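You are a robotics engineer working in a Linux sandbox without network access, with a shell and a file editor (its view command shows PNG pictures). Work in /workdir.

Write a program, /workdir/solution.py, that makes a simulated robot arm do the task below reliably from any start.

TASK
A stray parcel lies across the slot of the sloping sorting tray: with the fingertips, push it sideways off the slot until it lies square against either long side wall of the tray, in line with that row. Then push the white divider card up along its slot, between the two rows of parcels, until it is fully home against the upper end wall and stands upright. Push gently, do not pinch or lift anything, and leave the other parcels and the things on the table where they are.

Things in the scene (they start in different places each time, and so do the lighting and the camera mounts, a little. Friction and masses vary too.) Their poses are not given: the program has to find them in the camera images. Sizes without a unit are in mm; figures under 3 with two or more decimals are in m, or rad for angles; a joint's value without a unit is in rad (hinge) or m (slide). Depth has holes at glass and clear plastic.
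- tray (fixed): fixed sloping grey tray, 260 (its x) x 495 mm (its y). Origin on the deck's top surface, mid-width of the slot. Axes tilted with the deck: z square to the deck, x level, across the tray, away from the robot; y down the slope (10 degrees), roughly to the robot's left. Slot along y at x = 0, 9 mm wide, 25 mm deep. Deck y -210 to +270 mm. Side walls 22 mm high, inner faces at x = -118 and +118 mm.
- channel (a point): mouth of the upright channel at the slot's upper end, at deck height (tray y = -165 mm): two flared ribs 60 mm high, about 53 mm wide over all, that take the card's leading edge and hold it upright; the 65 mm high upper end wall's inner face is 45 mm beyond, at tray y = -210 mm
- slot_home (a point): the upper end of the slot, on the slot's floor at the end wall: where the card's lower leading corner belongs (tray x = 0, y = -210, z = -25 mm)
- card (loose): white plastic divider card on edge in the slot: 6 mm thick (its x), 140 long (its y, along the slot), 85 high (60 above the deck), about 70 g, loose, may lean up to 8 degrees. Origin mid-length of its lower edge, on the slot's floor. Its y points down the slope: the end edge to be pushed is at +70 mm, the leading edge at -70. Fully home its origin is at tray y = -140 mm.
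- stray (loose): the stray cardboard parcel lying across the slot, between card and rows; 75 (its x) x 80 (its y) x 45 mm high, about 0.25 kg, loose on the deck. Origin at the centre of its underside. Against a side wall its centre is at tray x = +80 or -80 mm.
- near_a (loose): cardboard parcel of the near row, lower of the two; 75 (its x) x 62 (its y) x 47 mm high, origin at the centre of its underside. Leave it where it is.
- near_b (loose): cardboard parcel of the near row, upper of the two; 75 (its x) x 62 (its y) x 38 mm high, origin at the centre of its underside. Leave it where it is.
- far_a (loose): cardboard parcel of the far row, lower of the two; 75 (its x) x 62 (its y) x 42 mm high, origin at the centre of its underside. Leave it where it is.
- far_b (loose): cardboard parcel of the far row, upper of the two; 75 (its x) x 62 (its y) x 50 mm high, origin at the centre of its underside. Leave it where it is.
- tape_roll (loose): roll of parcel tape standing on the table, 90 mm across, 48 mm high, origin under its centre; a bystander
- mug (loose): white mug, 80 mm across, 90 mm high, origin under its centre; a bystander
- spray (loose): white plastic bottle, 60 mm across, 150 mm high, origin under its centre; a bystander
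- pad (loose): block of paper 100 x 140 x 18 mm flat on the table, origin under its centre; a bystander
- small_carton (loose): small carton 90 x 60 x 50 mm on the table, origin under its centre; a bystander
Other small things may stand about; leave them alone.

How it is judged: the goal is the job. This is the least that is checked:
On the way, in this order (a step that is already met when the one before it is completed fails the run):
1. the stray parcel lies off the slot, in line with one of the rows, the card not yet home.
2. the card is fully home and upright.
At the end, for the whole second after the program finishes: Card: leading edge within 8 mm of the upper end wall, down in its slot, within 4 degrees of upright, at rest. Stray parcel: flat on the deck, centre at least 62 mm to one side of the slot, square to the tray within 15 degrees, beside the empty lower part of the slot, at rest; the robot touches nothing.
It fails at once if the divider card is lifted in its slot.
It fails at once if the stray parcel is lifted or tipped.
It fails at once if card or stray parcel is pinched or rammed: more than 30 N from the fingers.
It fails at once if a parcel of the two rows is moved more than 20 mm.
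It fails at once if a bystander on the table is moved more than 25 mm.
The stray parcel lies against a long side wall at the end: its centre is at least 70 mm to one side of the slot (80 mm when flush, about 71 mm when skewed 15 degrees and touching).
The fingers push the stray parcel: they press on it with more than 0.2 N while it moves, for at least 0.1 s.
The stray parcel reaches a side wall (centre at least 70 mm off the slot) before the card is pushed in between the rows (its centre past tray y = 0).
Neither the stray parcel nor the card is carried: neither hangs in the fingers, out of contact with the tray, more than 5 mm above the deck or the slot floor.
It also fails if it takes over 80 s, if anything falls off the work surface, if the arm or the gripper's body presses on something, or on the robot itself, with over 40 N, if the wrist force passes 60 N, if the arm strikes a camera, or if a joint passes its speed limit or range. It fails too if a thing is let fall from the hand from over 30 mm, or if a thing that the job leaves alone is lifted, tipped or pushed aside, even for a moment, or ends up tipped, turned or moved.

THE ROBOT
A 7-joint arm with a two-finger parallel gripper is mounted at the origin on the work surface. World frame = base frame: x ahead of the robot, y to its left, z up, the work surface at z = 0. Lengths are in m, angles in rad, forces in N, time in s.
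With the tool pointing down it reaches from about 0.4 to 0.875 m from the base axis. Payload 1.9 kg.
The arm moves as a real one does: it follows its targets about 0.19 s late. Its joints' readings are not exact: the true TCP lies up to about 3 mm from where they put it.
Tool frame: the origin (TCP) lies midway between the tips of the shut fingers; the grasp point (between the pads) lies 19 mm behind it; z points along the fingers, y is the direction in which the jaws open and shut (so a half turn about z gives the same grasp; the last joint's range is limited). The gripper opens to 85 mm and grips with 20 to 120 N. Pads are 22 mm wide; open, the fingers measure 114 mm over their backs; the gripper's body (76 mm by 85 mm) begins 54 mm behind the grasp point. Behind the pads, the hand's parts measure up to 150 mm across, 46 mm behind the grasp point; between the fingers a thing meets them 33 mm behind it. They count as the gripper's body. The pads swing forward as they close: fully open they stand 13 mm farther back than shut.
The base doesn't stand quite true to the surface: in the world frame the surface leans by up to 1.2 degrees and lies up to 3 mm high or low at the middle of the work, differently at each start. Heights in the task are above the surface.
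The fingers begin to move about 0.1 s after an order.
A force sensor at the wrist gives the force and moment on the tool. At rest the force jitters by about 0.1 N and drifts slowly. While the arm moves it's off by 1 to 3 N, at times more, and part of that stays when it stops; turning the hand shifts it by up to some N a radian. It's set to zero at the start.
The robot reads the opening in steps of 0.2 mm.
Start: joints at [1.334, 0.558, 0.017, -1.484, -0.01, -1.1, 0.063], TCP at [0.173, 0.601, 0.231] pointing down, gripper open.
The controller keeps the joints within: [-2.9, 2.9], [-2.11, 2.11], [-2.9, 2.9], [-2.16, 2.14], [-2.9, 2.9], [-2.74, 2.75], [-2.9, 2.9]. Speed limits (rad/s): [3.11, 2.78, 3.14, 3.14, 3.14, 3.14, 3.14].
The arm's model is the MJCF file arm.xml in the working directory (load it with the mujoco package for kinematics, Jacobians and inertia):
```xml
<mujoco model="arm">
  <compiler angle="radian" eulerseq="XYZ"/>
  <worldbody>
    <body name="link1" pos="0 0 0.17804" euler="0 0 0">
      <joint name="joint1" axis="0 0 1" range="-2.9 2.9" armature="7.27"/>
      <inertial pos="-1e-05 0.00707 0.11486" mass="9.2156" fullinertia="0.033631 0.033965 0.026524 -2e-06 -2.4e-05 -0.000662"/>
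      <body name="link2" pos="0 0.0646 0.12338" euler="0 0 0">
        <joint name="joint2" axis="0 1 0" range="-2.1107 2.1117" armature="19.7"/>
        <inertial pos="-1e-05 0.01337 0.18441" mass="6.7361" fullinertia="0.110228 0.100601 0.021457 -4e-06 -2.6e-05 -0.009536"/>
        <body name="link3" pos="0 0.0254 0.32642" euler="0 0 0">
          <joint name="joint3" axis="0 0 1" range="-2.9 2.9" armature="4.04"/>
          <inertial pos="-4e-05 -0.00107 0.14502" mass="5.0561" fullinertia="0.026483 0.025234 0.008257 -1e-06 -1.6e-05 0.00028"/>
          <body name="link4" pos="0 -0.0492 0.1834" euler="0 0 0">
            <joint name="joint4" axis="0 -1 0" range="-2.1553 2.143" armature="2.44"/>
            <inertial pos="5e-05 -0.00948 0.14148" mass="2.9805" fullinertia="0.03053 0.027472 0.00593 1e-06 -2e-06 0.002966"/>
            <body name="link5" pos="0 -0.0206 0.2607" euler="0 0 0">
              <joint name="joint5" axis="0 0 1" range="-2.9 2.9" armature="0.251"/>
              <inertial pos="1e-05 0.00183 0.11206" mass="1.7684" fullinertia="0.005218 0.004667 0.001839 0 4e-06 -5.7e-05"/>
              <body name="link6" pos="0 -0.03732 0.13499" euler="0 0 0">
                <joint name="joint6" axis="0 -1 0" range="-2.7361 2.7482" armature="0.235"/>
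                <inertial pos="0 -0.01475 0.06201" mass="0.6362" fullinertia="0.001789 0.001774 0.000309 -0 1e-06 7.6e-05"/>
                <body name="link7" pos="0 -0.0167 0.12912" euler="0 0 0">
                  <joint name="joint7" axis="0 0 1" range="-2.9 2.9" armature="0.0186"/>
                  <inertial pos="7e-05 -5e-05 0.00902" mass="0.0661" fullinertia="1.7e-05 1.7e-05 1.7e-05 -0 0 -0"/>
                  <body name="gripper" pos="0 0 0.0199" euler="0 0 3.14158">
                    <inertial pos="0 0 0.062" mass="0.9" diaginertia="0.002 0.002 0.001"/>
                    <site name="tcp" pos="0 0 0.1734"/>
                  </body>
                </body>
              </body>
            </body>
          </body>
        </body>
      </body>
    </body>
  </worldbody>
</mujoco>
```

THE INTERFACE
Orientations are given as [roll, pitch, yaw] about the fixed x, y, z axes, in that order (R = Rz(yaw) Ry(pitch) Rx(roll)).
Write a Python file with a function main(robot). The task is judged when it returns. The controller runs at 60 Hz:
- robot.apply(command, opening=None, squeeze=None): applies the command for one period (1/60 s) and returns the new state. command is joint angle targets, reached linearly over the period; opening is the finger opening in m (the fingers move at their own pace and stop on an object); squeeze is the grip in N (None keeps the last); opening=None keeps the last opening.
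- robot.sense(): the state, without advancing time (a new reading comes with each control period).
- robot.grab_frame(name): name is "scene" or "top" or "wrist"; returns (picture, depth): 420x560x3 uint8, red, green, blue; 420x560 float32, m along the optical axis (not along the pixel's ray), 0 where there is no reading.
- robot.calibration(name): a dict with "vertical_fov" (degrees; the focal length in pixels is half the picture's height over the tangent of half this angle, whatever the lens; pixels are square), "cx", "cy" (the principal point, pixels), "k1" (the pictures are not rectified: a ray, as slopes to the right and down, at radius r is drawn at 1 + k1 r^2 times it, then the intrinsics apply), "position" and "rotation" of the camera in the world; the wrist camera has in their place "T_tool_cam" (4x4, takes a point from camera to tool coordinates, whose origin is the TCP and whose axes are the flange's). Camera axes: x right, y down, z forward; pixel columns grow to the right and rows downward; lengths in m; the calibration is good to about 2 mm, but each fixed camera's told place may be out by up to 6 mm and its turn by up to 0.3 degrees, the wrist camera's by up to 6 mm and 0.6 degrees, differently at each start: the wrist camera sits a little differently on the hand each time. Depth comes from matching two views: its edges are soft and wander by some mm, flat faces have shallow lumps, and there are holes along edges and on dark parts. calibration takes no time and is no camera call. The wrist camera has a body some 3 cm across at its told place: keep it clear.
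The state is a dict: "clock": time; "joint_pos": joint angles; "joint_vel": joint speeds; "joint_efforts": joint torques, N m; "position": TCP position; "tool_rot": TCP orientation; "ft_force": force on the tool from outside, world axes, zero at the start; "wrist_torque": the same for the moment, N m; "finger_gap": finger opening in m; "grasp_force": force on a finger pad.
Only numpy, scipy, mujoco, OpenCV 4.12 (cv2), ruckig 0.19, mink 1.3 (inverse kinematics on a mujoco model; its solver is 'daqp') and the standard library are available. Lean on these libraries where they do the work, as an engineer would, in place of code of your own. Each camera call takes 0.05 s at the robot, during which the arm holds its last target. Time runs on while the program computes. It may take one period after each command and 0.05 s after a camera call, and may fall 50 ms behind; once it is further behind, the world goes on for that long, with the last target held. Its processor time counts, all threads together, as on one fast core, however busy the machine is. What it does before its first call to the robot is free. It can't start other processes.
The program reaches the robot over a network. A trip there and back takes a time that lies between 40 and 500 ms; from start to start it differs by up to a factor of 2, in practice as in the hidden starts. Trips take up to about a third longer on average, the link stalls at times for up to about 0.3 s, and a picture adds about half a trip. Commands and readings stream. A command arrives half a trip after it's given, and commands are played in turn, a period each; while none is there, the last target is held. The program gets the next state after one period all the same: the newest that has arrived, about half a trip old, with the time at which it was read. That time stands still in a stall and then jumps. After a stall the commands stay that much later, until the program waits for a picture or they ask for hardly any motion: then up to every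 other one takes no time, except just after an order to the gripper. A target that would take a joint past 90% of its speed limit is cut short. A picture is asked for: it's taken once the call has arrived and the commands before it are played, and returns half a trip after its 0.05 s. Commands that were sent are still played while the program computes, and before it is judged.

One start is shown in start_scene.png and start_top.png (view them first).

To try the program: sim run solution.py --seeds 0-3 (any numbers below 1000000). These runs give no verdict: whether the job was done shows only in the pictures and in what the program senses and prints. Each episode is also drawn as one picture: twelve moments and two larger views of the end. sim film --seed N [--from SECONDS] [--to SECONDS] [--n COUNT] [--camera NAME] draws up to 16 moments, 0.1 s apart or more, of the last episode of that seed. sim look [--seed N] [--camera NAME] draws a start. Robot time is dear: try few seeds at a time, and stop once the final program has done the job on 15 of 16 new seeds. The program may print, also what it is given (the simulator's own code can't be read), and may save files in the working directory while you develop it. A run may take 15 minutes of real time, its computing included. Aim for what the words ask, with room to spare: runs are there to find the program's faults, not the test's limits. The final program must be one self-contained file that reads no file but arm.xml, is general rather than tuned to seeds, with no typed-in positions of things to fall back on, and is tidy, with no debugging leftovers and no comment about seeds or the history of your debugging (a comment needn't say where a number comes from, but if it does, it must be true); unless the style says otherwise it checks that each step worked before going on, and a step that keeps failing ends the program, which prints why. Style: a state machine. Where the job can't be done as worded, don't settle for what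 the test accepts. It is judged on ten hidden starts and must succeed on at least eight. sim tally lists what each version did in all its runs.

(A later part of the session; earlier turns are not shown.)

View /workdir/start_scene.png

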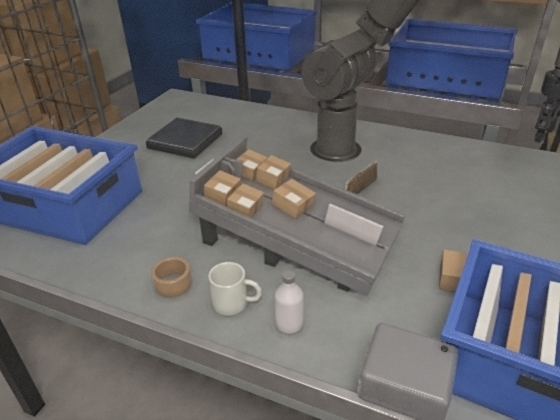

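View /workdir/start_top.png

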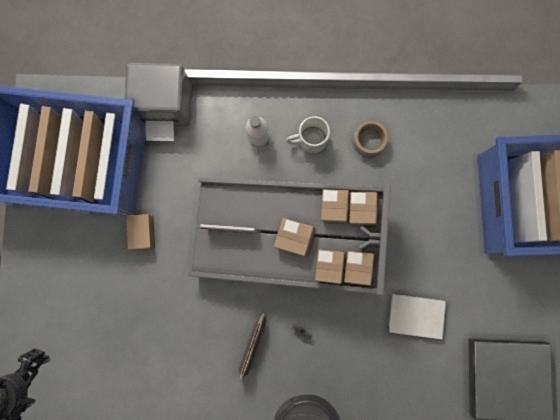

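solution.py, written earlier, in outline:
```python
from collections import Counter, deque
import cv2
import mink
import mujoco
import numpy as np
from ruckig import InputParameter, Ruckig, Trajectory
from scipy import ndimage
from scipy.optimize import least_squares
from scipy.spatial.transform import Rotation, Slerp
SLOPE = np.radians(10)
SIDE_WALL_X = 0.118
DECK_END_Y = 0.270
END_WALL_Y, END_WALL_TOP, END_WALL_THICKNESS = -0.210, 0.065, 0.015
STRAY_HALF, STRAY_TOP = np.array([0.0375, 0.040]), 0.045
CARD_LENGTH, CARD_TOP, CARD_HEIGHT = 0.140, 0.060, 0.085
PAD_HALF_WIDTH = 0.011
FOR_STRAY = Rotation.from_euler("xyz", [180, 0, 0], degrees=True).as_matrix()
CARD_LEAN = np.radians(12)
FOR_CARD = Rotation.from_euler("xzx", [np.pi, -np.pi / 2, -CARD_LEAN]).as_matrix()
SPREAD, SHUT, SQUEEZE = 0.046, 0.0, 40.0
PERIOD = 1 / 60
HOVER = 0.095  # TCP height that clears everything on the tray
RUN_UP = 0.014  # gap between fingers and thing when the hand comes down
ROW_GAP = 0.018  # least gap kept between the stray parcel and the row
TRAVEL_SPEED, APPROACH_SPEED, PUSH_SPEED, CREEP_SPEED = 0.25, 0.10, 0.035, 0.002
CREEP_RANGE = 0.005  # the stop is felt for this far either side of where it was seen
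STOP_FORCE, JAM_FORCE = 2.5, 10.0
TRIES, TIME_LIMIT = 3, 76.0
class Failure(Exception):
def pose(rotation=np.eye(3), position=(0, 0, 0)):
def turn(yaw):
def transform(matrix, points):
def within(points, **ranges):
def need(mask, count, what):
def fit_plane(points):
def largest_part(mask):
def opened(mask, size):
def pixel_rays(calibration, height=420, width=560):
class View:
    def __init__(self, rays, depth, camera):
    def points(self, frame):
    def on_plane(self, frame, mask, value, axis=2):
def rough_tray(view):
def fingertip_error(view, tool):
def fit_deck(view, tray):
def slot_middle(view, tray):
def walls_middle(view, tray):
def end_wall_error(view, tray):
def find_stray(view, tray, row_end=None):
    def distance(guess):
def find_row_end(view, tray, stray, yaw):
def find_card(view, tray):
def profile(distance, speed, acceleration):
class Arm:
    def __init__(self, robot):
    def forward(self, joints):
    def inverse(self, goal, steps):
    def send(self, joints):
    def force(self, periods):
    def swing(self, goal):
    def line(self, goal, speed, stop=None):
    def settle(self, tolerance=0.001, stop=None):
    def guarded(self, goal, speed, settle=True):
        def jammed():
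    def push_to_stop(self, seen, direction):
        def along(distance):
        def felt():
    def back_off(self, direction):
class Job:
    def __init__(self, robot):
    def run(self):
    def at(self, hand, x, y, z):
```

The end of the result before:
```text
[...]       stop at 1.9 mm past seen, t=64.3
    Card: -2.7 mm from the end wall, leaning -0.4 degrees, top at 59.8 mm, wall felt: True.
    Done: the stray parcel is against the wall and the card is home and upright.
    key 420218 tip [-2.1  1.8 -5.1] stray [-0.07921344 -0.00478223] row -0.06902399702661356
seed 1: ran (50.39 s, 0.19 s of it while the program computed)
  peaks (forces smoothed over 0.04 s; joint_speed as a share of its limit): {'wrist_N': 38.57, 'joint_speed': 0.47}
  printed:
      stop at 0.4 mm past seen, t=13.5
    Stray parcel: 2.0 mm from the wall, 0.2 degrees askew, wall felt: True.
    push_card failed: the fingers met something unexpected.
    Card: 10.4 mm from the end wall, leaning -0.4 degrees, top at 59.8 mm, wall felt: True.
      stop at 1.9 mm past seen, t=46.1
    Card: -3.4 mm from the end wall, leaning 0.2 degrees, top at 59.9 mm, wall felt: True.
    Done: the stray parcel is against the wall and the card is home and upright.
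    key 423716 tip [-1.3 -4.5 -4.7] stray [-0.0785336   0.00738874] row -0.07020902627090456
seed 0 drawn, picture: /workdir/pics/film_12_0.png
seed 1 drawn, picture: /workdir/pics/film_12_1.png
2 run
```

```bash
cd /workdir; cat > pl.py <<'E'
from solution import *
import pickle,sys
np.set_printoptions(precision=1,suppress=True,linewidth=170)
class R:
    def sense(s): return dict(joint_pos=np.zeros(7),ft_force=np.zeros(3))
A=Arm(R())
def load(k):
    d=pickle.load(open(f'data/r{k}.pkl','rb')); Ti=np.linalg.inv(d['tray'])
    t=np.array([s['clock'] for q,s in d['log']])
    P=transform(Ti,[s['position'] for q,s in d['log']])*1e3
    C=transform(Ti,[A.forward(q)[:3,3] for q,s in d['log']])*1e3
    F=np.array([s['ft_force'] for q,s in d['log']])@d['tray'][:3,:3]
    return d,t,P,C,F
if __name__=="__main__":
    d,t,P,C,F=load(sys.argv[1]); st=int(sys.argv[2])
    for a,b,_,_ in d['marks']:
        print('---')
        for i in list(range(a-60,b-40,st))+list(range(b-40,min(b+40,len(t)),4)): print(round(t[i],2),P[i],C[i],F[i], '*' if i==b else '')
E
python pl.py 423716 15; python pl.py 420218 15 | head -60
```

View /workdir/pics/film_12_0.png

```text
---
7.73 [34.  11.4 12.3] [24.4 11.3 12.2] [-0.5  0.   0.5] 
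7.98 [26.  11.7 12.4] [15.7 11.3 12. ] [-0.4 -0.1  0.1] 
8.23 [17.9 11.1 12.3] [ 6.9 11.3 11.8] [0.6 0.5 1.9] 
8.49 [ 8.8 10.9 12.1] [-0.1 11.3 11.6] [2.  1.1 3.1] 
8.74 [ 1.1 10.9 11.8] [-1.4 11.3 11.6] [1.5 0.8 3. ] 
8.99 [-1.4 10.8 11.6] [-3.7 11.3 11.5] [1.4 1.  3.1] 
9.23 [-3.3 10.9 11.4] [-11.5  11.3  11.2] [2.1 0.9 4. ] 
9.48 [-10.   10.9  11.2] [-20.   11.3  10.8] [1.9 1.1 3.4] 
9.73 [-18.5  10.8  11. ] [-24.   11.3  10.7] [1.7 0.9 3.5] 
9.98 [-23.5  10.8  10.8] [-24.1  11.3  10.7] [1.3 1.1 3. ] 
10.24 [-24.2  10.8  10.6] [-24.3  11.3  10.7] [1.7 0.5 3.4] 
10.48 [-24.5  10.9  10.5] [-24.8  11.3  10.7] [1.9 0.4 3.5] 
10.73 [-25.6  10.9  10.4] [-25.3  11.3  10.7] [-0.1  0.7 -0.9] 
10.98 [-25.7  11.   10.5] [-25.8  11.3  10.7] [-0.7  0.2  0.1] 
11.23 [-25.8  11.   10.7] [-26.3  11.3  10.7] [-0.6 -0.  -0. ] 
11.48 [-26.   11.5  10.7] [-26.8  11.3  10.7] [-0.2 -0.4 -0.1] 
11.73 [-26.5  11.6  10.7] [-27.3  11.3  10.7] [ 0.3  0.5 -0.5] 
11.99 [-27.1  11.6  10.7] [-27.8  11.3  10.7] [ 0.4  0.1 -0.3] 
12.23 [-27.6  11.3  10.7] [-28.3  11.3  10.7] [0.4 1.5 0.7] 
12.49 [-28.2  11.3  10.7] [-28.8  11.3  10.7] [0.6 0.4 1.3] 
12.72 [-28.6  11.4  10.7] [-29.3  11.3  10.7] [0.7 0.5 1.9] 
12.86 [-28.9  11.4  10.7] [-29.5  11.3  10.7] [0.8 0.5 2. ] 
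12.91 [-29.   11.4  10.6] [-29.7  11.3  10.7] [1.1 0.5 2. ] 
12.96 [-29.1  11.3  10.6] [-29.8  11.3  10.7] [0.7 1.6 1.5] 
13.05 [-29.4  11.2  10.6] [-29.9  11.3  10.7] [0.7 1.3 1.8] 
13.12 [-29.5  11.2  10.6] [-30.1  11.3  10.7] [0.7 0.7 1.7] 
13.18 [-29.5  11.3  10.6] [-30.2  11.3  10.7] [ 1.1 -0.2  1.6] 
13.25 [-29.5  11.3  10.7] [-30.3  11.3  10.7] [ 1.9 -0.8  0.4] 
13.32 [-29.5  11.3  10.7] [-30.5  11.3  10.7] [ 2.8 -1.3 -0.3] 
13.38 [-29.6  11.3  10.7] [-30.6  11.3  10.7] [ 3.3 -1.6 -0.3] 
13.44 [-29.6  11.3  10.7] [-30.7  11.3  10.7] [ 3.9 -2.2 -0.5] 
13.52 [-29.6  11.3  10.8] [-30.8  11.3  10.7] [ 4.5 -2.3 -0.5] *
13.58 [-29.6  11.3  10.8] [-30.6  11.3  10.7] [ 3.9 -0.9 -0.3] 
13.64 [-29.6  11.2  10.8] [-29.5  11.3  10.7] [ 4.8 -0.7 -0.4] 
13.72 [-29.6  11.2  10.9] [-27.1  11.3  10.7] [ 4.8 -0.8 -0.5] 
13.79 [-29.6  11.2  10.9] [-23.9  11.3  10.7] [ 5.1 -0.6 -0.6] 
13.84 [-29.6  11.2  10.9] [-20.5  11.3  10.7] [ 5.  -0.6 -0.7] 
13.9 [-29.6  11.2  10.9] [-17.7  11.3  10.7] [ 5.  -0.6 -0.5] 
13.98 [-29.6  11.2  10.9] [-16.1  11.3  10.7] [ 4.5 -0.5 -0.7] 
14.06 [-29.   10.6  11.3] [-15.6  11.3  10.7] [-2.   0.   0.3] 
14.11 [-26.3  10.2  11.7] [-15.6  11.3  10.7] [-1.3 -0.1  0.5] 
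---
23.64 [  4.7 258.3  83.7] [  4.6 257.2  55.6] [-2.2  2.5  0.1] 
23.91 [  4.1 258.8  58.3] [  4.6 257.1  30.7] [-1.9  2.6  0.1] 
24.14 [  4.6 257.   35.6] [  4.6 257.1  15.5] [-2.2  3.   0.7] 
24.38 [  4.4 256.4  18.2] [  4.6 257.1  14.4] [-1.6  2.4 -0.5] 
24.65 [  4.8 256.6  14.8] [  4.6 257.1  14.4] [-1.3  2.7 -0. ] 
24.9 [  4.9 256.6  14.8] [  4.6 254.9  14.3] [-1.3  2.6 -0. ] 
25.16 [  4.5 255.1  14. ] [  4.5 247.1  14.2] [-1.   2.5  0.3] 
25.4 [  3.4 249.   11.2] [  4.4 238.3  14.1] [-1.7  2.3  0.1] 
25.63 [  4.1 241.5  13.1] [  4.3 229.6  14. ] [-1.4  2.1 -0.3] 
25.9 [  4.3 232.3  13.9] [  4.2 220.8  13.8] [-1.2  3.2 -0.5] 
26.15 [  4.2 223.5  13.8] [  4.1 212.1  13.7] [-1.7  2.6 -0.5] 
26.38 [  4.1 215.4  13.8] [  4.  203.3  13.6] [-1.7  3.1  0.1] 
26.66 [  4.  205.8  13.6] [  3.9 194.6  13.5] [-1.4  2.9  1. ] 
26.8 [  4.  200.8  13.5] [  3.8 185.8  13.3] [-2.   2.7  1.1] 
27.16 [  3.9 190.3  13.4] [  3.7 177.1  13.2] [-1.1  2.9  0.9] 
27.41 [  3.7 182.4  13.2] [  3.6 168.3  13.1] [-1.4  3.3  0.9] 
27.64 [  3.7 174.2  13.2] [  3.5 159.6  13. ] [-1.   3.   0.2] 
27.89 [  3.5 165.5  13. ] [  3.4 150.8  12.8] [-1.3  3.3  0.5] 
28.15 [  3.4 156.5  12.9] [  3.3 142.1  12.7] [-1.   3.6  0.9] 
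28.4 [  3.3 147.7  12.8] [  3.2 133.3  12.6] [-1.3  2.6  0.6] 
28.64 [  3.2 139.2  12.7] [  3.1 124.6  12.5] [-1.6  2.2  0.6] 
28.91 [  3.1 129.9  12.5] [  2.9 115.8  12.3] [-1.4  3.   0.9] 
29.16 [  3.  121.2  12.4] [  2.8 107.1  12.2] [-1.3  3.5  0.5] 
29.4 [  2.9 112.7  12.3] [ 2.7 98.3 12.1] [-1.6  3.7  0.6] 
29.66 [  2.8 103.5  12.2] [ 2.6 89.6 12. ] [-0.8  3.3  0.5] 
29.9 [ 2.7 94.4 12.1] [ 2.5 80.8 11.8] [-1.3  3.   0.4] 
30.12 [ 2.6 86.6 12. ] [ 2.4 72.1 11.7] [-1.4  3.4  0.9] 
30.4 [ 2.4 77.  11.8] [ 2.3 63.3 11.6] [-0.9  3.7  0.7] 
30.66 [ 2.3 67.9 11.7] [ 2.2 54.6 11.5] [-1.6  3.2  0.9] 
30.89 [ 2.2 59.8 11.6] [ 2.1 45.8 11.4] [-1.6  2.9  1.5] 
31.14 [ 2.1 51.  11.5] [ 2.  37.1 11.2] [-1.7  3.   0.4] 
31.41 [ 2.  41.7 11.3] [ 1.9 28.3 11.1] [-1.6  2.7  1.4] 
31.64 [ 1.9 33.5 11.2] [ 1.8 19.6 11. ] [-1.2  3.   0.6] 
31.9 [ 1.8 24.5 11.1] [ 1.7 10.8 10.9] [-1.5  3.   0.5] 
32.15 [ 1.6 15.7 11. ] [ 1.6  2.1 10.7] [-1.6  3.   0.4] 
32.4 [ 1.5  7.  10.8] [ 1.5 -6.6 10.6] [-1.4  3.3  0.3] 
32.65 [ 1.4 -1.8 10.7] [  1.4 -15.4  10.5] [-1.4  2.7  0.4] 
32.91 [  1.1 -10.8  10.5] [  1.3 -24.1  10.4] [-1.2  3.2  1.7] 
33.04 [  0.8 -15.3  10.3] [  1.2 -30.   10.3] [-2.   3.3  1. ] 
33.12 [  0.8 -17.6  10.2] [  1.2 -32.3  10.2] [-2.1  3.2  0.7] 
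33.2 [  0.6 -20.2  10. ] [  1.1 -34.6  10.2] [-1.4  2.8  1.1] 
33.26 [  0.4 -22.2  10. ] [  1.1 -37.   10.2] [-0.9  2.8  1.7] 
33.33 [  0.2 -24.8   9.8] [  1.1 -39.3  10.1] [-1.4  2.6  1.1] 
33.4 [ -0.1 -27.1   9.7] [  1.1 -41.6  10.1] [-1.7  3.  -0. ] 
33.46 [ -0.3 -29.2   9.6] [  1.  -44.   10.1] [-1.3  3.2  0.8] 
33.54 [ -0.7 -32.    9.4] [  1.  -46.3  10. ] [-2.1  3.7  1. ] 
33.61 [ -1.  -34.3   9.3] [  1.  -48.6  10. ] [-1.8  3.1  0.9] 
33.67 [ -1.2 -36.3   9.1] [  1.  -50.6  10. ] [-1.5  4.5  1.5] 
33.74 [ -0.6 -37.2   8.9] [  0.9 -51.9  10. ] [-4.1 22.3  8.5] *
33.8 [ -0.2 -37.4   8.9] [  0.9 -51.6  10. ] [-4.8 27.1 10.6] 
33.88 [  0.4 -37.7   8.8] [  0.9 -50.5   9.9] [-5.9 35.6 14.8] 
33.92 [  0.8 -37.8   8.8] [  0.7 -48.1   9.8] [-4.2 37.8 15.8] 
33.99 [  1.2 -40.9   8.9] [  0.5 -44.4   9.7] [-1.1 -0.5  0.5] 
34.08 [  0.9 -44.9   8.6] [  0.2 -39.7   9.5] [-1.4  2.4  0.5] 
34.13 [  1.1 -46.2   8.6] [ -0.1 -34.6   9.4] [-1.7  2.2  0.2] 
34.21 [  0.9 -47.4   8.9] [ -0.4 -30.    9.2] [-1.7  2.5 -0.2] 
34.27 [  0.3 -48.3   9. ] [ -0.6 -26.5   9.1] [-1.9  2.3 -0.1] 
34.33 [  0.1 -47.8   9.3] [ -0.7 -24.2   9. ] [-2.1  1.1  0.1] 
---
38.87 [  1.4 -32.8  64.8] [  0.9 -34.9  34.6] [-1.2  2.6 -0.7] 
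38.92 [  1.3 -33.3  59.7] [  0.9 -34.9  17.1] [-2.   2.5 -0.1] 
39.39 [  1.5 -35.4  33.2] [  0.9 -34.9  15. ] [-2.3  2.8  0.9] 
39.62 [  0.4 -35.2  18.6] [  0.9 -34.9  15. ] [-1.  2.  0.] 
39.85 [  0.6 -35.3  15.1] [  0.9 -34.9  15. ] [-1.7  2.5 -0. ] 
40.14 [  0.9 -35.   15.1] [  0.9 -37.1  14.5] [-1.9  2.9  0. ] 
40.39 [  1.1 -36.   14.7] [  0.9 -44.7  12.5] [-1.9  2.9  0.5] 
40.62 [  0.9 -42.1  13.1] [  0.9 -52.2  10.6] [-1.3  2.3 -0.4] 
40.88 [  0.2 -50.1  10.5] [  0.9 -54.4  10. ] [-1.6  3.3  1.2] 
41.13 [ -0.1 -53.5   9.6] [  0.9 -54.4  10. ] [-1.2  2.9  1. ] 
41.38 [ -0.1 -53.6   9.6] [  0.9 -54.4  10. ] [-1.5  2.9  1.1] 
41.63 [ -0.1 -53.7   9.5] [  0.9 -54.4  10. ] [-1.3  2.9  1. ] 
41.87 [ -0.1 -53.7   9.5] [  0.9 -54.4  10. ] [-1.4  2.9  1.1] 
42.13 [ -0.1 -53.8   9.5] [  0.9 -54.4  10. ] [-1.5  3.1  1.3] 
42.38 [  1.1 -53.9  10. ] [  0.9 -54.4  10. ] [-1.4  2.6  0.2] 
42.62 [  1.1 -53.9  10. ] [  0.9 -54.8  10. ] [-1.6  2.6  0. ] 
42.88 [  1.  -54.1  10. ] [  0.9 -55.3  10. ] [-1.7  2.6  0. ] 
43.14 [  0.8 -55.    9.9] [  0.9 -55.8  10. ] [-1.7  3.   0.6] 
43.39 [  0.4 -56.    9.9] [  0.9 -56.3  10. ] [-1.6  2.5  0.6] 
43.64 [  0.9 -56.5  10. ] [  0.9 -56.8  10. ] [-1.3  2.5  0.2] 
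43.88 [  1.3 -57.   10.1] [  0.9 -57.3  10. ] [-1.3  2.4 -0.2] 
44.13 [  1.3 -57.6  10.1] [  0.9 -57.8  10. ] [-1.3  2.6  0.1] 
44.38 [  1.2 -58.2  10. ] [  0.9 -58.3  10. ] [-1.5  2.9  0.2] 
44.63 [  1.  -58.7  10. ] [  0.9 -58.8  10. ] [-1.3  2.9  0.4] 
44.88 [  0.9 -59.2   9.9] [  0.9 -59.3  10. ] [-1.4  2.7  0.5] 
45.14 [  0.7 -59.7   9.8] [  0.9 -59.8  10. ] [-1.4  2.9  0.7] 
45.38 [  0.6 -60.2   9.7] [  0.9 -60.3  10. ] [-1.3  2.9  0.8] 
45.42 [  0.5 -60.2   9.7] [  0.9 -60.4  10. ] [-1.3  2.6  1. ] 
45.48 [  0.5 -60.3   9.7] [  0.9 -60.5  10. ] [-1.3  2.9  1. ] 
45.56 [  0.4 -60.5   9.6] [  0.9 -60.7  10. ] [-1.2  2.7  0.8] 
45.62 [  0.4 -60.6   9.6] [  0.9 -60.8  10. ] [-1.4  2.8  0.8] 
45.69 [  0.4 -60.7   9.6] [  0.9 -60.9  10. ] [-1.5  2.7  0.7] 
45.76 [  0.3 -60.9   9.6] [  0.9 -61.1  10. ] [-1.5  2.5  0.6] 
45.81 [  0.3 -61.    9.6] [  0.9 -61.2  10. ] [-1.5  2.7  0.7] 
45.88 [  0.2 -61.1   9.5] [  0.9 -61.3  10. ] [-1.5  2.7  0.7] 
45.96 [  0.2 -61.2   9.5] [  0.9 -61.5  10. ] [-1.3  3.9  1.5] 
46.02 [  0.2 -61.2   9.5] [  0.9 -61.6  10. ] [-1.3  4.5  1.6] 
46.09 [  0.2 -61.3   9.5] [  0.9 -61.7  10. ] [-1.4  5.6  2.1] *
46.13 [  0.3 -61.3   9.5] [  0.9 -61.5  10. ] [-2.   5.8  2.3] 
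46.18 [  0.3 -61.4   9.4] [  0.8 -60.4  10. ] [-2.1  6.2  2.7] 
46.29 [  0.3 -61.4   9.4] [  0.7 -58.    9.9] [-2.3  7.8  3.8] 
46.36 [  0.3 -61.4   9.4] [  0.6 -54.9   9.8] [-2.3  7.8  3.8] 
46.42 [  0.3 -61.4   9.4] [  0.4 -51.6   9.7] [-2.3  8.   3.8] 
46.48 [  0.3 -61.4   9.4] [  0.3 -49.    9.6] [-2.3  7.7  3.8] 
46.55 [  0.3 -61.4   9.4] [  0.2 -47.7   9.5] [-2.3  7.7  4. ] 
46.62 [  0.4 -61.3   9.4] [  0.2 -47.3   9.5] [-2.5  4.9  2.8] 
46.68 [  0.7 -60.2   9.6] [  0.2 -47.3   9.5] [-1.8  2.2 -0. ] 
---
7.98 [59.8 -3.2 11.8] [49.  -3.3 11.8] [ 3.2 -1.3 -0.5] 
8.21 [52.7 -3.1 12. ] [40.3 -3.3 11.7] [ 2.3 -1.1  0.1] 
8.48 [43.  -3.2 11.9] [31.5 -3.3 11.5] [ 3.1 -1.6  0.4] 
8.72 [34.5 -3.2 11.6] [24.5 -3.3 11.4] [ 3.6 -1.2  0.5] 
8.95 [27.2 -3.2 11.6] [23.1 -3.3 11.4] [ 2.1 -1.9 -0.4] 
9.22 [23.5 -3.9 11.5] [20.9 -3.3 11.4] [ 3.  -1.4  0.2] 
9.45 [22.2 -3.9 11.2] [13.1 -3.3 11.3] [ 3.3 -1.3  0.6] 
9.73 [15.9 -3.9 11.3] [ 4.3 -3.3 11.2] [ 3.1 -1.5 -0.7] 
9.98 [ 8.2 -3.9 11.3] [-4.4 -3.3 11.1] [ 2.5 -1.1  0.1] 
10.05 [ 5.9 -3.9 11.3] [-6.8 -3.3 11. ] [ 2.8 -0.5  0.2] 
10.09 [ 4.4 -3.9 11.3] [-9.1 -3.3 11. ] [ 3.4 -0.9  0.5] 
10.17 [ 1.8 -3.9 11.2] [-11.4  -3.3  11. ] [ 2.9 -0.5  0.3] 
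10.24 [-0.8 -3.9 11.2] [-13.8  -3.3  11. ] [ 2.5 -0.9  0.6] 
10.32 [-3.4 -3.9 11.1] [-16.1  -3.3  10.9] [ 3.3 -1.8  0.3] 
10.38 [-5.5 -3.9 11.1] [-18.4  -3.3  10.9] [ 3.2 -1.5  0.2] 
10.42 [-7.2 -3.9 11.1] [-20.7  -3.3  10.9] [ 3.4 -1.1  0.5] 
10.52 [-10.5  -3.9  11. ] [-22.7  -3.3  10.8] [ 3.2 -1.3  0.4] 
10.58 [-12.8  -3.9  11. ] [-24.3  -3.3  10.8] [ 3.2 -1.4  0.7] 
10.65 [-13.8  -3.3  11.2] [-25.4  -3.3  10.8] [10.5  1.5  0. ] 
10.72 [-14.4  -2.7  11.7] [-25.9  -3.3  10.8] [14.9  3.7  1.4] *
10.78 [-15.   -2.1  12.2] [-25.6  -3.3  10.8] [18.4  5.5  1.5] 
10.85 [-15.7  -1.5  12.7] [-24.5  -3.2  10.8] [21.6  7.3  1.9] 
10.92 [-17.6  -1.6  12.8] [-22.1  -3.2  10.9] [12.4  3.5  0.1] 
10.98 [-21.3  -2.4  11.8] [-18.4  -3.1  11. ] [ 3.2 -1.4  0.2] 
11.05 [-23.3  -2.8  11.2] [-13.9  -3.1  11.1] [4.9 0.4 1.2] 
11.09 [-23.3  -2.8  11.2] [-9.2 -3.  11.2] [5.7 0.2 1.1] 
11.16 [-24.   -3.2  11.2] [-5.1 -2.9 11.3] [5.7 1.8 0.8] 
11.25 [-25.1  -4.1  11.4] [-2.3 -2.9 11.4] [ 1.2 -1.9 -0.7] 
11.32 [-21.8  -3.6  12.2] [-0.7 -2.9 11.4] [ 0.8 -2.7 -0.3] 
---
17.92 [-7.  -0.1 80.9] [-7.  -1.4 47.7] [ 2.1 -0.6  0. ] 
18.16 [-7.4 -0.5 56.7] [-7.  -1.4 23.6] [ 1.4 -1.9 -1. ] 
18.38 [-7.2 -0.9 35.3] [-7.  -1.4 13. ] [ 2.3 -1.3  1. ] 
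18.67 [-7.4 -1.2 15.6] [-7.  -1.4 12.8] [ 1.6 -1.7 -0.9] 
18.89 [-7.  -1.1 13.4] [-7.  -1.4 12.8] [ 1.9 -1.6 -0.3] 
19.16 [-7.  -1.1 13. ] [-9.3 -1.4 12.6] [ 1.8 -1.8 -0.2] 
19.42 [-8.5 -1.4 11.9] [-17.   -1.4  11.7] [ 1.9 -1.7 -0.5] 
19.67 [-15.3  -2.8   8.9] [-24.   -1.4  11. ] [ 1.6 -1.1 -0.6] 
19.92 [-22.   -2.8  10.7] [-25.3  -1.4  10.8] [ 1.9 -2.1 -0. ] 
20.15 [-24.8  -1.4  10.8] [-25.3  -1.4  10.8] [ 2.6 -1.7  0.1] 
20.42 [-25.1  -1.3  10.8] [-25.6  -1.4  10.8] [ 2.7 -1.  -0.1] 
20.66 [-25.4  -1.7  10.8] [-26.1  -1.4  10.8] [ 4.1 -0.1 -0.9] 
20.92 [-25.8  -1.6  10.9] [-26.6  -1.4  10.8] [ 3.9  0.1 -0.8] 
21.17 [-26.4  -1.6  10.9] [-27.1  -1.4  10.8] [ 4.8  0.8 -0.2] 
21.38 [-26.8  -1.6  10.9] [-27.6  -1.4  10.8] [4.4 0.6 0.4] 
21.65 [-27.3  -1.9  10.9] [-28.1  -1.4  10.8] [4.7 0.9 0.4] 
21.92 [-27.9  -1.9  10.9] [-28.6  -1.4  10.8] [4.4 0.1 1.2] 
22.15 [-28.3  -1.9  10.9] [-29.1  -1.4  10.8] [4.4 0.7 0.6] 
22.41 [-28.8  -1.8  10.9] [-29.6  -1.4  10.8] [4.6 0.9 0.8] 
22.67 [-29.2  -1.8  10.9] [-30.1  -1.4  10.8] [4.7 0.6 1.2] 
22.92 [-29.9  -1.8  10.9] [-30.6  -1.4  10.8] [4.7 0.8 1.4] 
23.17 [-30.4  -1.8  10.9] [-31.1  -1.4  10.8] [4.6 0.7 1.6] 
23.24 [-30.6  -1.7  10.8] [-31.3  -1.4  10.8] [4.6 0.6 1.7] 
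23.29 [-30.7  -1.7  10.9] [-31.4  -1.4  10.8] [4.7 0.8 1.7] 
23.38 [-30.9  -1.7  10.9] [-31.5  -1.4  10.8] [4.8 0.7 1.7] 
23.44 [-31.   -1.7  10.8] [-31.7  -1.4  10.8] [4.5 0.9 1.8] 
23.52 [-31.2  -1.8  10.8] [-31.8  -1.4  10.8] [4.5 0.8 1.6] 
23.58 [-31.4  -1.8  10.8] [-31.9  -1.4  10.8] [4.8 0.6 1.3] 
23.65 [-31.6  -1.8  10.8] [-32.1  -1.4  10.8] [4.6 0.3 1.3]
```

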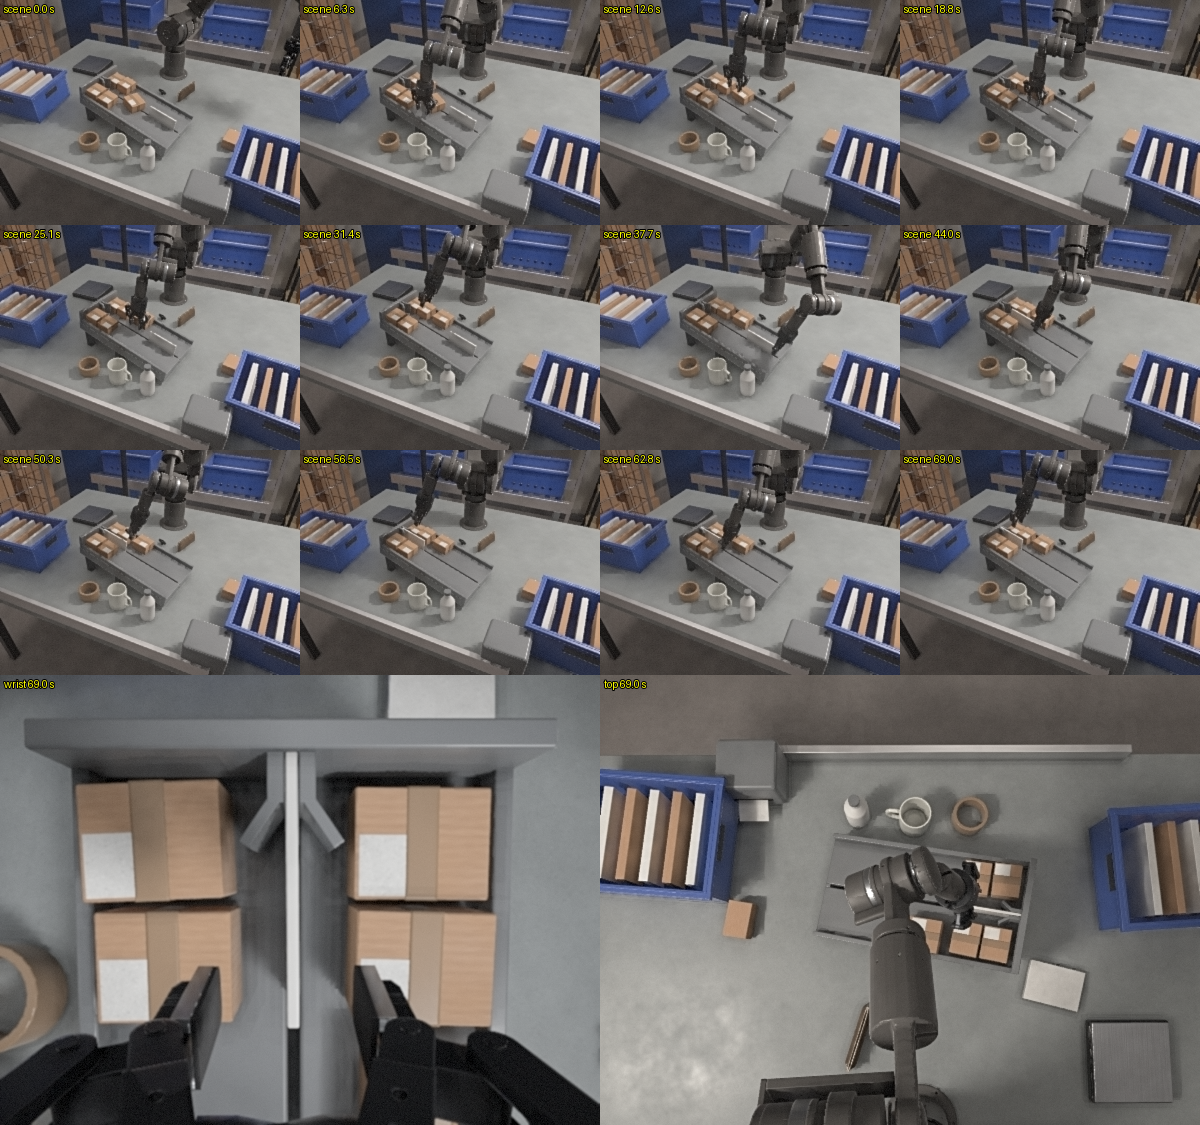

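```bash
cd /workdir; cat > v5.py <<'E'
from pl import *
d,t,P,C,F=load(420218)
print([(n,round(s['clock'],1)) for n,f,s in d['frames']])
ims=[cv2.resize(f[0][20:170,205:355,::-1],None,fx=4,fy=4,interpolation=cv2.INTER_CUBIC) for n,f,s in d['frames']]
ims=[(255*(i/255.)**.7).astype(np.uint8) for i in ims]
fr=d['frames']
cv2.imwrite('pics/a.png',np.vstack([np.hstack([ims[4],ims[6],ims[7]]),cv2.resize(np.hstack([fr[k][1][0][...,::-1] for k in (1,2,5)]),(1800,450))]))
for a,b,_,_ in d['marks'][2:4]:
    print('---')
    for i in range(b-40,b+45,3): print(round(t[i],2),P[i],C[i],F[i], '*' if i==b else '')
E
python v5.py; sim film --seed 1 --from 32.8 --to 34.4 --n 12 --camera wrist
```

View /workdir/pics/a.png

```text
[('top', 0.2), ('wrist', 3.0), ('wrist', 14.9), ('wrist', 28.1), ('wrist', 30.7), ('wrist', 33.7), ('wrist', 48.7), ('wrist', 56.0), ('wrist', 67.6)]
---
44.88 [  0.4 -15.7  10.6] [  0.3 -30.4  10.4] [ 0.7 -3.   0.5] 
44.91 [  0.4 -16.6  10.6] [  0.3 -32.2  10.4] [ 0.6 -2.5  0.8] 
44.98 [  0.4 -19.2  10.5] [  0.2 -33.9  10.3] [ 0.7 -2.9  0.4] 
45.02 [  0.4 -20.4  10.5] [  0.2 -35.7  10.3] [ 0.6 -3.4  1.4] 
45.07 [  0.3 -22.2  10.5] [  0.2 -37.4  10.3] [ 0.4 -3.7  1. ] 
45.13 [  0.3 -24.5  10.5] [  0.2 -39.2  10.2] [-0.4 -4.   1.1] 
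45.18 [  0.3 -25.9  10.4] [  0.2 -40.9  10.2] [ 0.2 -3.6  0.8] 
45.22 [  0.3 -27.7  10.4] [  0.2 -42.7  10.2] [ 0.  -3.9  0.9] 
45.28 [  0.3 -29.7  10.4] [  0.2 -44.4  10.2] [-0.3 -2.8  0.7] 
45.32 [  0.3 -30.9  10.4] [  0.1 -46.1  10.1] [ 0.1 -2.6  0.5] 
45.35 [  0.3 -32.1  10.3] [  0.1 -47.9  10.1] [ 0.2 -3.4  0.7] 
45.42 [  0.2 -34.7  10.3] [  0.1 -49.5  10.1] [ 0.  -3.4  0.5] 
45.46 [  0.2 -35.9  10.3] [  0.1 -50.9  10.1] [-0.1 -3.4  0.4] 
45.53 [  1.  -36.9  10.2] [  0.1 -52.   10. ] [-1.6 11.7  3.9] 
45.56 [  1.3 -37.   10.2] [  0.1 -52.   10. ] [-1.8 15.2  3.7] 
45.56 [  1.3 -37.   10.2] [  0.1 -51.6  10.1] [-1.8 15.2  3.7] 
45.68 [  1.7 -37.4  10.2] [  0.1 -50.7  10.1] [-4.8 26.3  6.9] 
45.73 [  1.8 -37.6  10.2] [  0.2 -49.   10.1] [-6.4 31.6  9. ] 
45.78 [  1.9 -37.7  10.2] [  0.3 -46.6  10.1] [-7.6 35.3 10.1] 
45.83 [  1.9 -37.8  10.2] [  0.3 -43.4  10.1] [-8.8 39.9 11.1] 
45.87 [  2.  -37.9  10.2] [  0.5 -39.8  10.1] [-9.4 41.6 11.1] 
45.92 [  2.  -38.   10.2] [  0.6 -36.   10.1] [-9.5 42.5 10.5] 
45.97 [  2.  -37.9  10.3] [  0.7 -32.3  10.2] [-8.9 41.5  9.7] 
46.01 [  2.  -37.9  10.3] [  0.8 -29.   10.2] [-8.9 41.6  9.9] 
46.08 [  2.  -37.9  10.3] [  0.9 -26.4  10.2] [-8.8 41.2  9.7] 
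46.13 [  1.9 -37.9  10.3] [  0.9 -24.6  10.2] [-7.5 36.2  7.6] 
46.17 [  1.9 -37.6  10.4] [  1.  -23.5  10.2] [-5.  24.   3.3] 
46.23 [  0.8 -36.9  10.6] [  1.  -23.   10.2] [ 0.   8.4 -1.7] 
46.28 [ -0.6 -36.4  10.6] [  1.  -22.9  10.2] [ 0.7  0.5 -1. ] 
---
52.24 [  0.9 -23.2  15.3] [  0.7 -27.4  14.3] [-0.  -3.9  0. ] 
52.29 [  0.9 -23.2  15.2] [  0.7 -28.9  14. ] [ 0. -4. -0.] 
52.34 [  0.8 -23.4  15.1] [  0.7 -30.6  13.8] [-0.  -3.9 -0. ] 
52.38 [  0.8 -23.8  15. ] [  0.7 -32.3  13.5] [-0.1 -4.1 -0.2] 
52.44 [  0.8 -24.5  14.7] [  0.7 -34.1  13.2] [ 0.  -4.4  0.6] 
52.48 [  0.7 -25.2  14.5] [  0.7 -35.8  12.9] [ 0.3 -4.2  0.3] 
52.53 [  0.7 -26.3  14.1] [  0.7 -37.5  12.7] [ 0.1 -4.2  0.3] 
52.58 [  0.6 -27.4  13.7] [  0.7 -39.2  12.4] [ 0.2 -4.2  0.3] 
52.62 [  0.5 -28.8  13.1] [  0.7 -41.   12.1] [ 0.4 -3.8  0.4] 
52.65 [  0.4 -29.6  12.9] [  0.7 -42.7  11.8] [ 0.5 -3.4  0.3] 
52.73 [  0.2 -32.3  11.8] [  0.7 -44.4  11.5] [ 0.4 -3.4 -0. ] 
52.78 [  0.1 -34.   11.2] [  0.7 -46.1  11.3] [ 0.7 -3.1 -0.3] 
52.84 [ -0.  -36.   10.5] [  0.7 -47.9  11. ] [ 0.8 -3.5  0.4] 
52.89 [  0.3 -36.8  10.1] [  0.7 -49.5  10.7] [-1.   7.3 10.2] 
52.92 [  0.8 -37.   10.1] [  0.7 -49.5  10.7] [-1.   9.7 10.1] 
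52.97 [  0.8 -39.2  10.2] [  0.7 -49.1  10.7] [ 0.2 -3.3  0.5] 
53.02 [  0.1 -42.   10. ] [  0.7 -48.2  10.7] [-0.  -3.   0.6] 
53.08 [  0.  -43.9   9.8] [  0.7 -46.5  10.6] [-0.6 -3.2  1. ] 
53.12 [  0.2 -45.5   9.8] [  0.6 -44.   10.6] [-0.2 -3.4  1.3] 
53.19 [  0.3 -47.6  10. ] [  0.6 -40.9  10.5] [ 0.4 -3.7  0.4] 
53.24 [  0.4 -48.2  10.2] [  0.5 -37.4  10.4] [ 0.4 -3.8 -0.1] 
53.29 [  0.4 -48.2  10.3] [  0.5 -33.8  10.4] [ 0.4 -3.4  0.3] 
53.32 [  0.4 -48.3  10.3] [  0.4 -30.4  10.3] [ 0.2 -3.5  0.4] 
53.38 [  0.4 -48.2  10.3] [  0.4 -27.4  10.2] [ 0.2 -3.7  0.3] 
53.43 [  0.4 -47.5  10.4] [  0.4 -25.2  10.2] [ 0.1 -4.   0.7] 
53.48 [  0.3 -45.8  10.7] [  0.3 -23.8  10.1] [-0.3 -4.7  0.8] 
53.53 [  0.2 -43.1  11.1] [  0.3 -23.1  10.1] [ 0.9 -4.7 -0.2] 
53.59 [ -0.7 -39.6  11.1] [  0.3 -22.8  10.1] [-1.3 -3.9 -1.1] 
53.64 [ -0.8 -36.3  11.1] [  0.3 -22.8  10.1] [ 0.2 -3.3  0.7] 
picture: /workdir/pics/part_0_1.png
```

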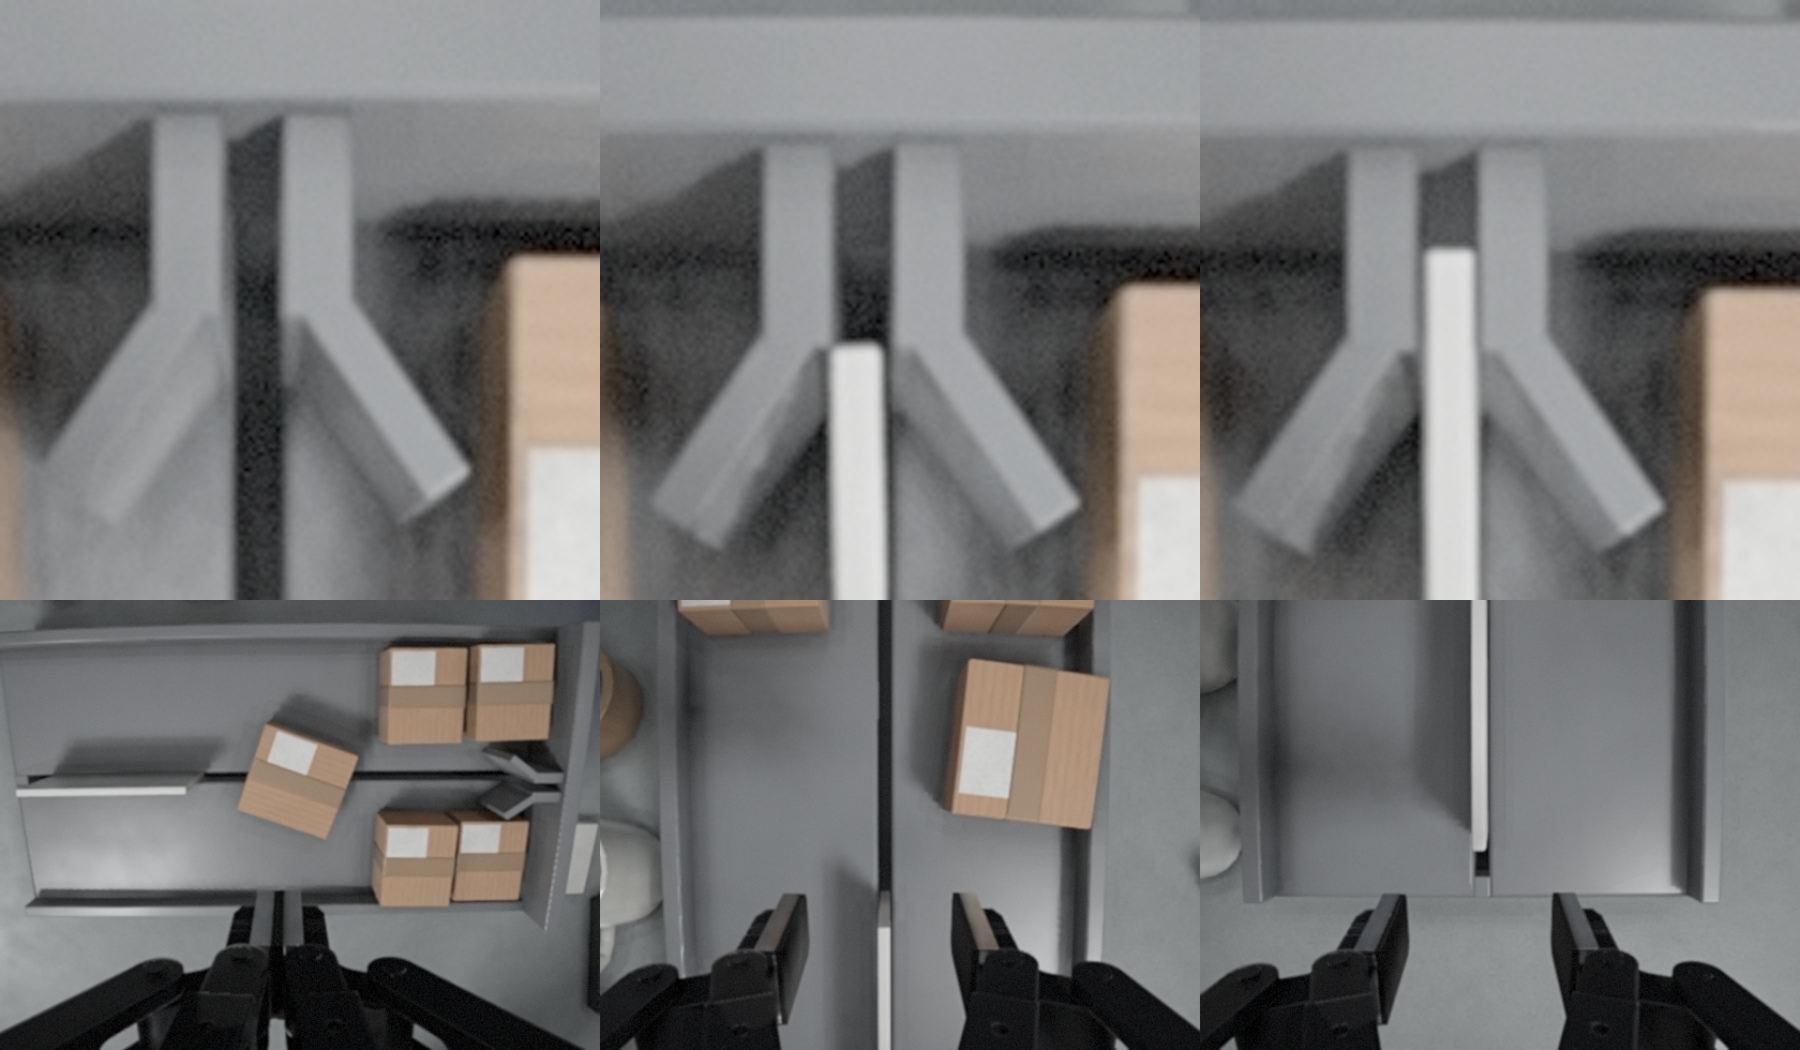

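```bash
cd /workdir; cat > msim.py <<'E'
import mujoco, numpy as np, sys
from multiprocessing import Pool
def build(mu,muf,tau,cone='elliptic'):
    g=9.81; a=np.radians(10)
    fl=''
    for s in (1,-1):
        p0=np.array([s*.00525,-.185]); p1=np.array([s*.020,-.163]); d=(p1-p0)/np.linalg.norm(p1-p0); n=s*np.array([d[1],-d[0]])
        c=(p0+p1)/2+n*.004-d*0.002
        fl+=f'<geom type="box" size=".004 {np.linalg.norm(p1-p0)/2+.002} .03" pos="{c[0]} {c[1]} .03" euler="0 0 {np.degrees(np.arctan2(-d[0],d[1]))}"/>'
        fl+=f'<geom type="box" size=".004 .0125 .03" pos="{s*.0075} -.1975 .03"/><geom type="box" size=".05 .3 .0125" pos="{s*.0545} 0 -.0125"/>'
    return mujoco.MjModel.from_xml_string(f'''<mujoco><option timestep="0.001" cone="{cone}" impratio="10" gravity="0 {g*np.sin(a)} {-g*np.cos(a)}" integrator="implicitfast"/>
<default><geom friction="{mu} .005 .0001" solref="{tau} 1" solimp=".95 .99 .001"/></default><worldbody>{fl}
<geom type="box" size=".1 .3 .01" pos="0 0 -.035"/><geom type="box" size=".1 .0075 .05" pos="0 -.2175 .015"/>
<body pos="0 0 0"><freejoint/><geom type="box" size=".003 .07 .0425" pos="0 0 .0425" mass=".07"/></body>
<body gravcomp="1"><joint type="slide" axis="1 0 0" damping="200"/><joint type="slide" axis="0 1 0" damping="300"/><joint type="slide" axis="0 0 1" damping="300"/>
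<geom type="box" size=".0075 .011 .018" pos="0 .0145 .0153" euler="-12 0 0" mass="2" friction="{muf} .005 .0001" priority="1"/></body></worldbody>
<actuator><position joint="" /></actuator></mujoco>'''.replace('<actuator><position joint="" /></actuator>',''))
def run(a):
    seed,h,amp,freq,Fset,v=a
    r=np.random.default_rng(seed)
    m=build(r.uniform(.25,.6),r.uniform(.8,1.3),r.choice([.004,.006,.01]),r.choice(['elliptic','elliptic','pyramidal'])); d=mujoco.MjData(m)
    xf,xr=r.uniform(-1.4,1.4,2)*1e-3; yaw=np.arctan2(xf-xr,.14)
    d.qpos[:7]=[(xf+xr)/2,-.05,-.025,np.cos(yaw/2),0,0,np.sin(yaw/2)]
    x0=r.uniform(-2,2)*1e-3; drift=r.uniform(-.01,.01)
    y=.022; d.qpos[7:]=[x0,y,h]; filt=d.qpos[7:].copy(); K=np.array([4e3,1e4,8e3]); hist=[0]*15; t=0; tw=None; Fmax=0; lift=0; tin=None
    err=r.uniform(-2,2)*1e-3
    while t<22:
        F=np.mean(hist[-15:-12])
        if y>-.040+err: y-=.02/60
        elif tw is None and F<2.0: y-=.002/60
        else:
            if tw is None: tw=t
            y-=np.clip((Fset-F)/Fset,-1,1)*v/60
        x=x0+drift*y+(amp*np.sin(2*np.pi*freq*(t-tw)) if tw is not None else 0)
        for _ in range(17):
            filt+=(np.array([x,y,h])-filt)*.001/.15
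            f=K*(filt-d.qpos[7:]); d.qfrc_applied[6:]=f; mujoco.mj_step(m,d)
        hist.append(d.qfrc_constraint[7]); Fmax=max(Fmax,np.linalg.norm(d.qfrc_constraint[6:])); t+=1/60
        R=d.xmat[1].reshape(3,3); lift=max(lift,d.qpos[2]+.025+abs(R[2,1])*.07)
        if d.qpos[1]-.07<-.189: return (0 if tw is None else t-tw),Fmax,lift*1e3
    return 99,Fmax,lift*1e3
if __name__=="__main__":
  with Pool(4) as p:
    for cfg in eval(sys.argv[1]):
        o=np.array(p.map(run,[(s,*cfg) for s in range(32)])); sn=o[o[:,0]>0]
        print(cfg,'snag',len(sn),'fail',(o[:,0]==99).sum(),'t',np.percentile(sn[:,0],[50,75,90]).round(1),'F',o[:,1].max().round(1),'lift',o[:,2].max().round(2),flush=True)
E
time python msim.py "[(h,a,1.0,F,.001) for h in (.012,.03,.045) for a in (0,.003,.005) for F in (2,4)]"
```

```text
(0.012, 0, 1.0, 2, 0.001) snag 24 fail 18 t [99. 99. 99.] F 10.6 lift 0.05
(0.012, 0, 1.0, 4, 0.001) snag 24 fail 18 t [99. 99. 99.] F 10.6 lift 0.09
(0.012, 0.003, 1.0, 2, 0.001) snag 24 fail 3 t [ 9.  11.1 74.5] F 10.6 lift 0.23
(0.012, 0.003, 1.0, 4, 0.001) snag 24 fail 11 t [12.7 99.  99. ] F 11.3 lift 0.3
(0.012, 0.005, 1.0, 2, 0.001) snag 24 fail 3 t [ 9.8 14.4 74.4] F 15.4 lift 0.53
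(0.012, 0.005, 1.0, 4, 0.001) snag 24 fail 1 t [ 7.1 11.  16.5] F 14.8 lift 0.55
(0.03, 0, 1.0, 2, 0.001) snag 21 fail 18 t [99. 99. 99.] F 10.4 lift 0.03
(0.03, 0, 1.0, 4, 0.001) snag 21 fail 18 t [99. 99. 99.] F 10.4 lift 0.03
(0.03, 0.003, 1.0, 2, 0.001) snag 21 fail 12 t [99. 99. 99.] F 10.4 lift 0.19
(0.03, 0.003, 1.0, 4, 0.001) snag 21 fail 7 t [15.8 99.  99. ] F 10.4 lift 0.17
(0.03, 0.005, 1.0, 2, 0.001) snag 21 fail 6 t [ 9.8 99.  99. ] F 13.3 lift 0.24
(0.03, 0.005, 1.0, 4, 0.001) snag 21 fail 9 t [13.6 99.  99. ] F 14.7 lift 0.24
(0.045, 0, 1.0, 2, 0.001) snag 22 fail 18 t [99. 99. 99.] F 10.5 lift 0.04
(0.045, 0, 1.0, 4, 0.001) snag 22 fail 18 t [99. 99. 99.] F 10.5 lift 0.05
(0.045, 0.003, 1.0, 2, 0.001) snag 22 fail 13 t [99. 99. 99.] F 10.5 lift 0.14
(0.045, 0.003, 1.0, 4, 0.001) snag 22 fail 17 t [99. 99. 99.] F 10.5 lift 0.14
(0.045, 0.005, 1.0, 2, 0.001) snag 22 fail 7 t [10.8 99.  99. ] F 11.1 lift 0.22
(0.045, 0.005, 1.0, 4, 0.001) snag 22 fail 9 t [12. 99. 99.] F 12.3 lift 0.21

real	3m9.178s
user	11m14.167s
sys	0m0.384s
```

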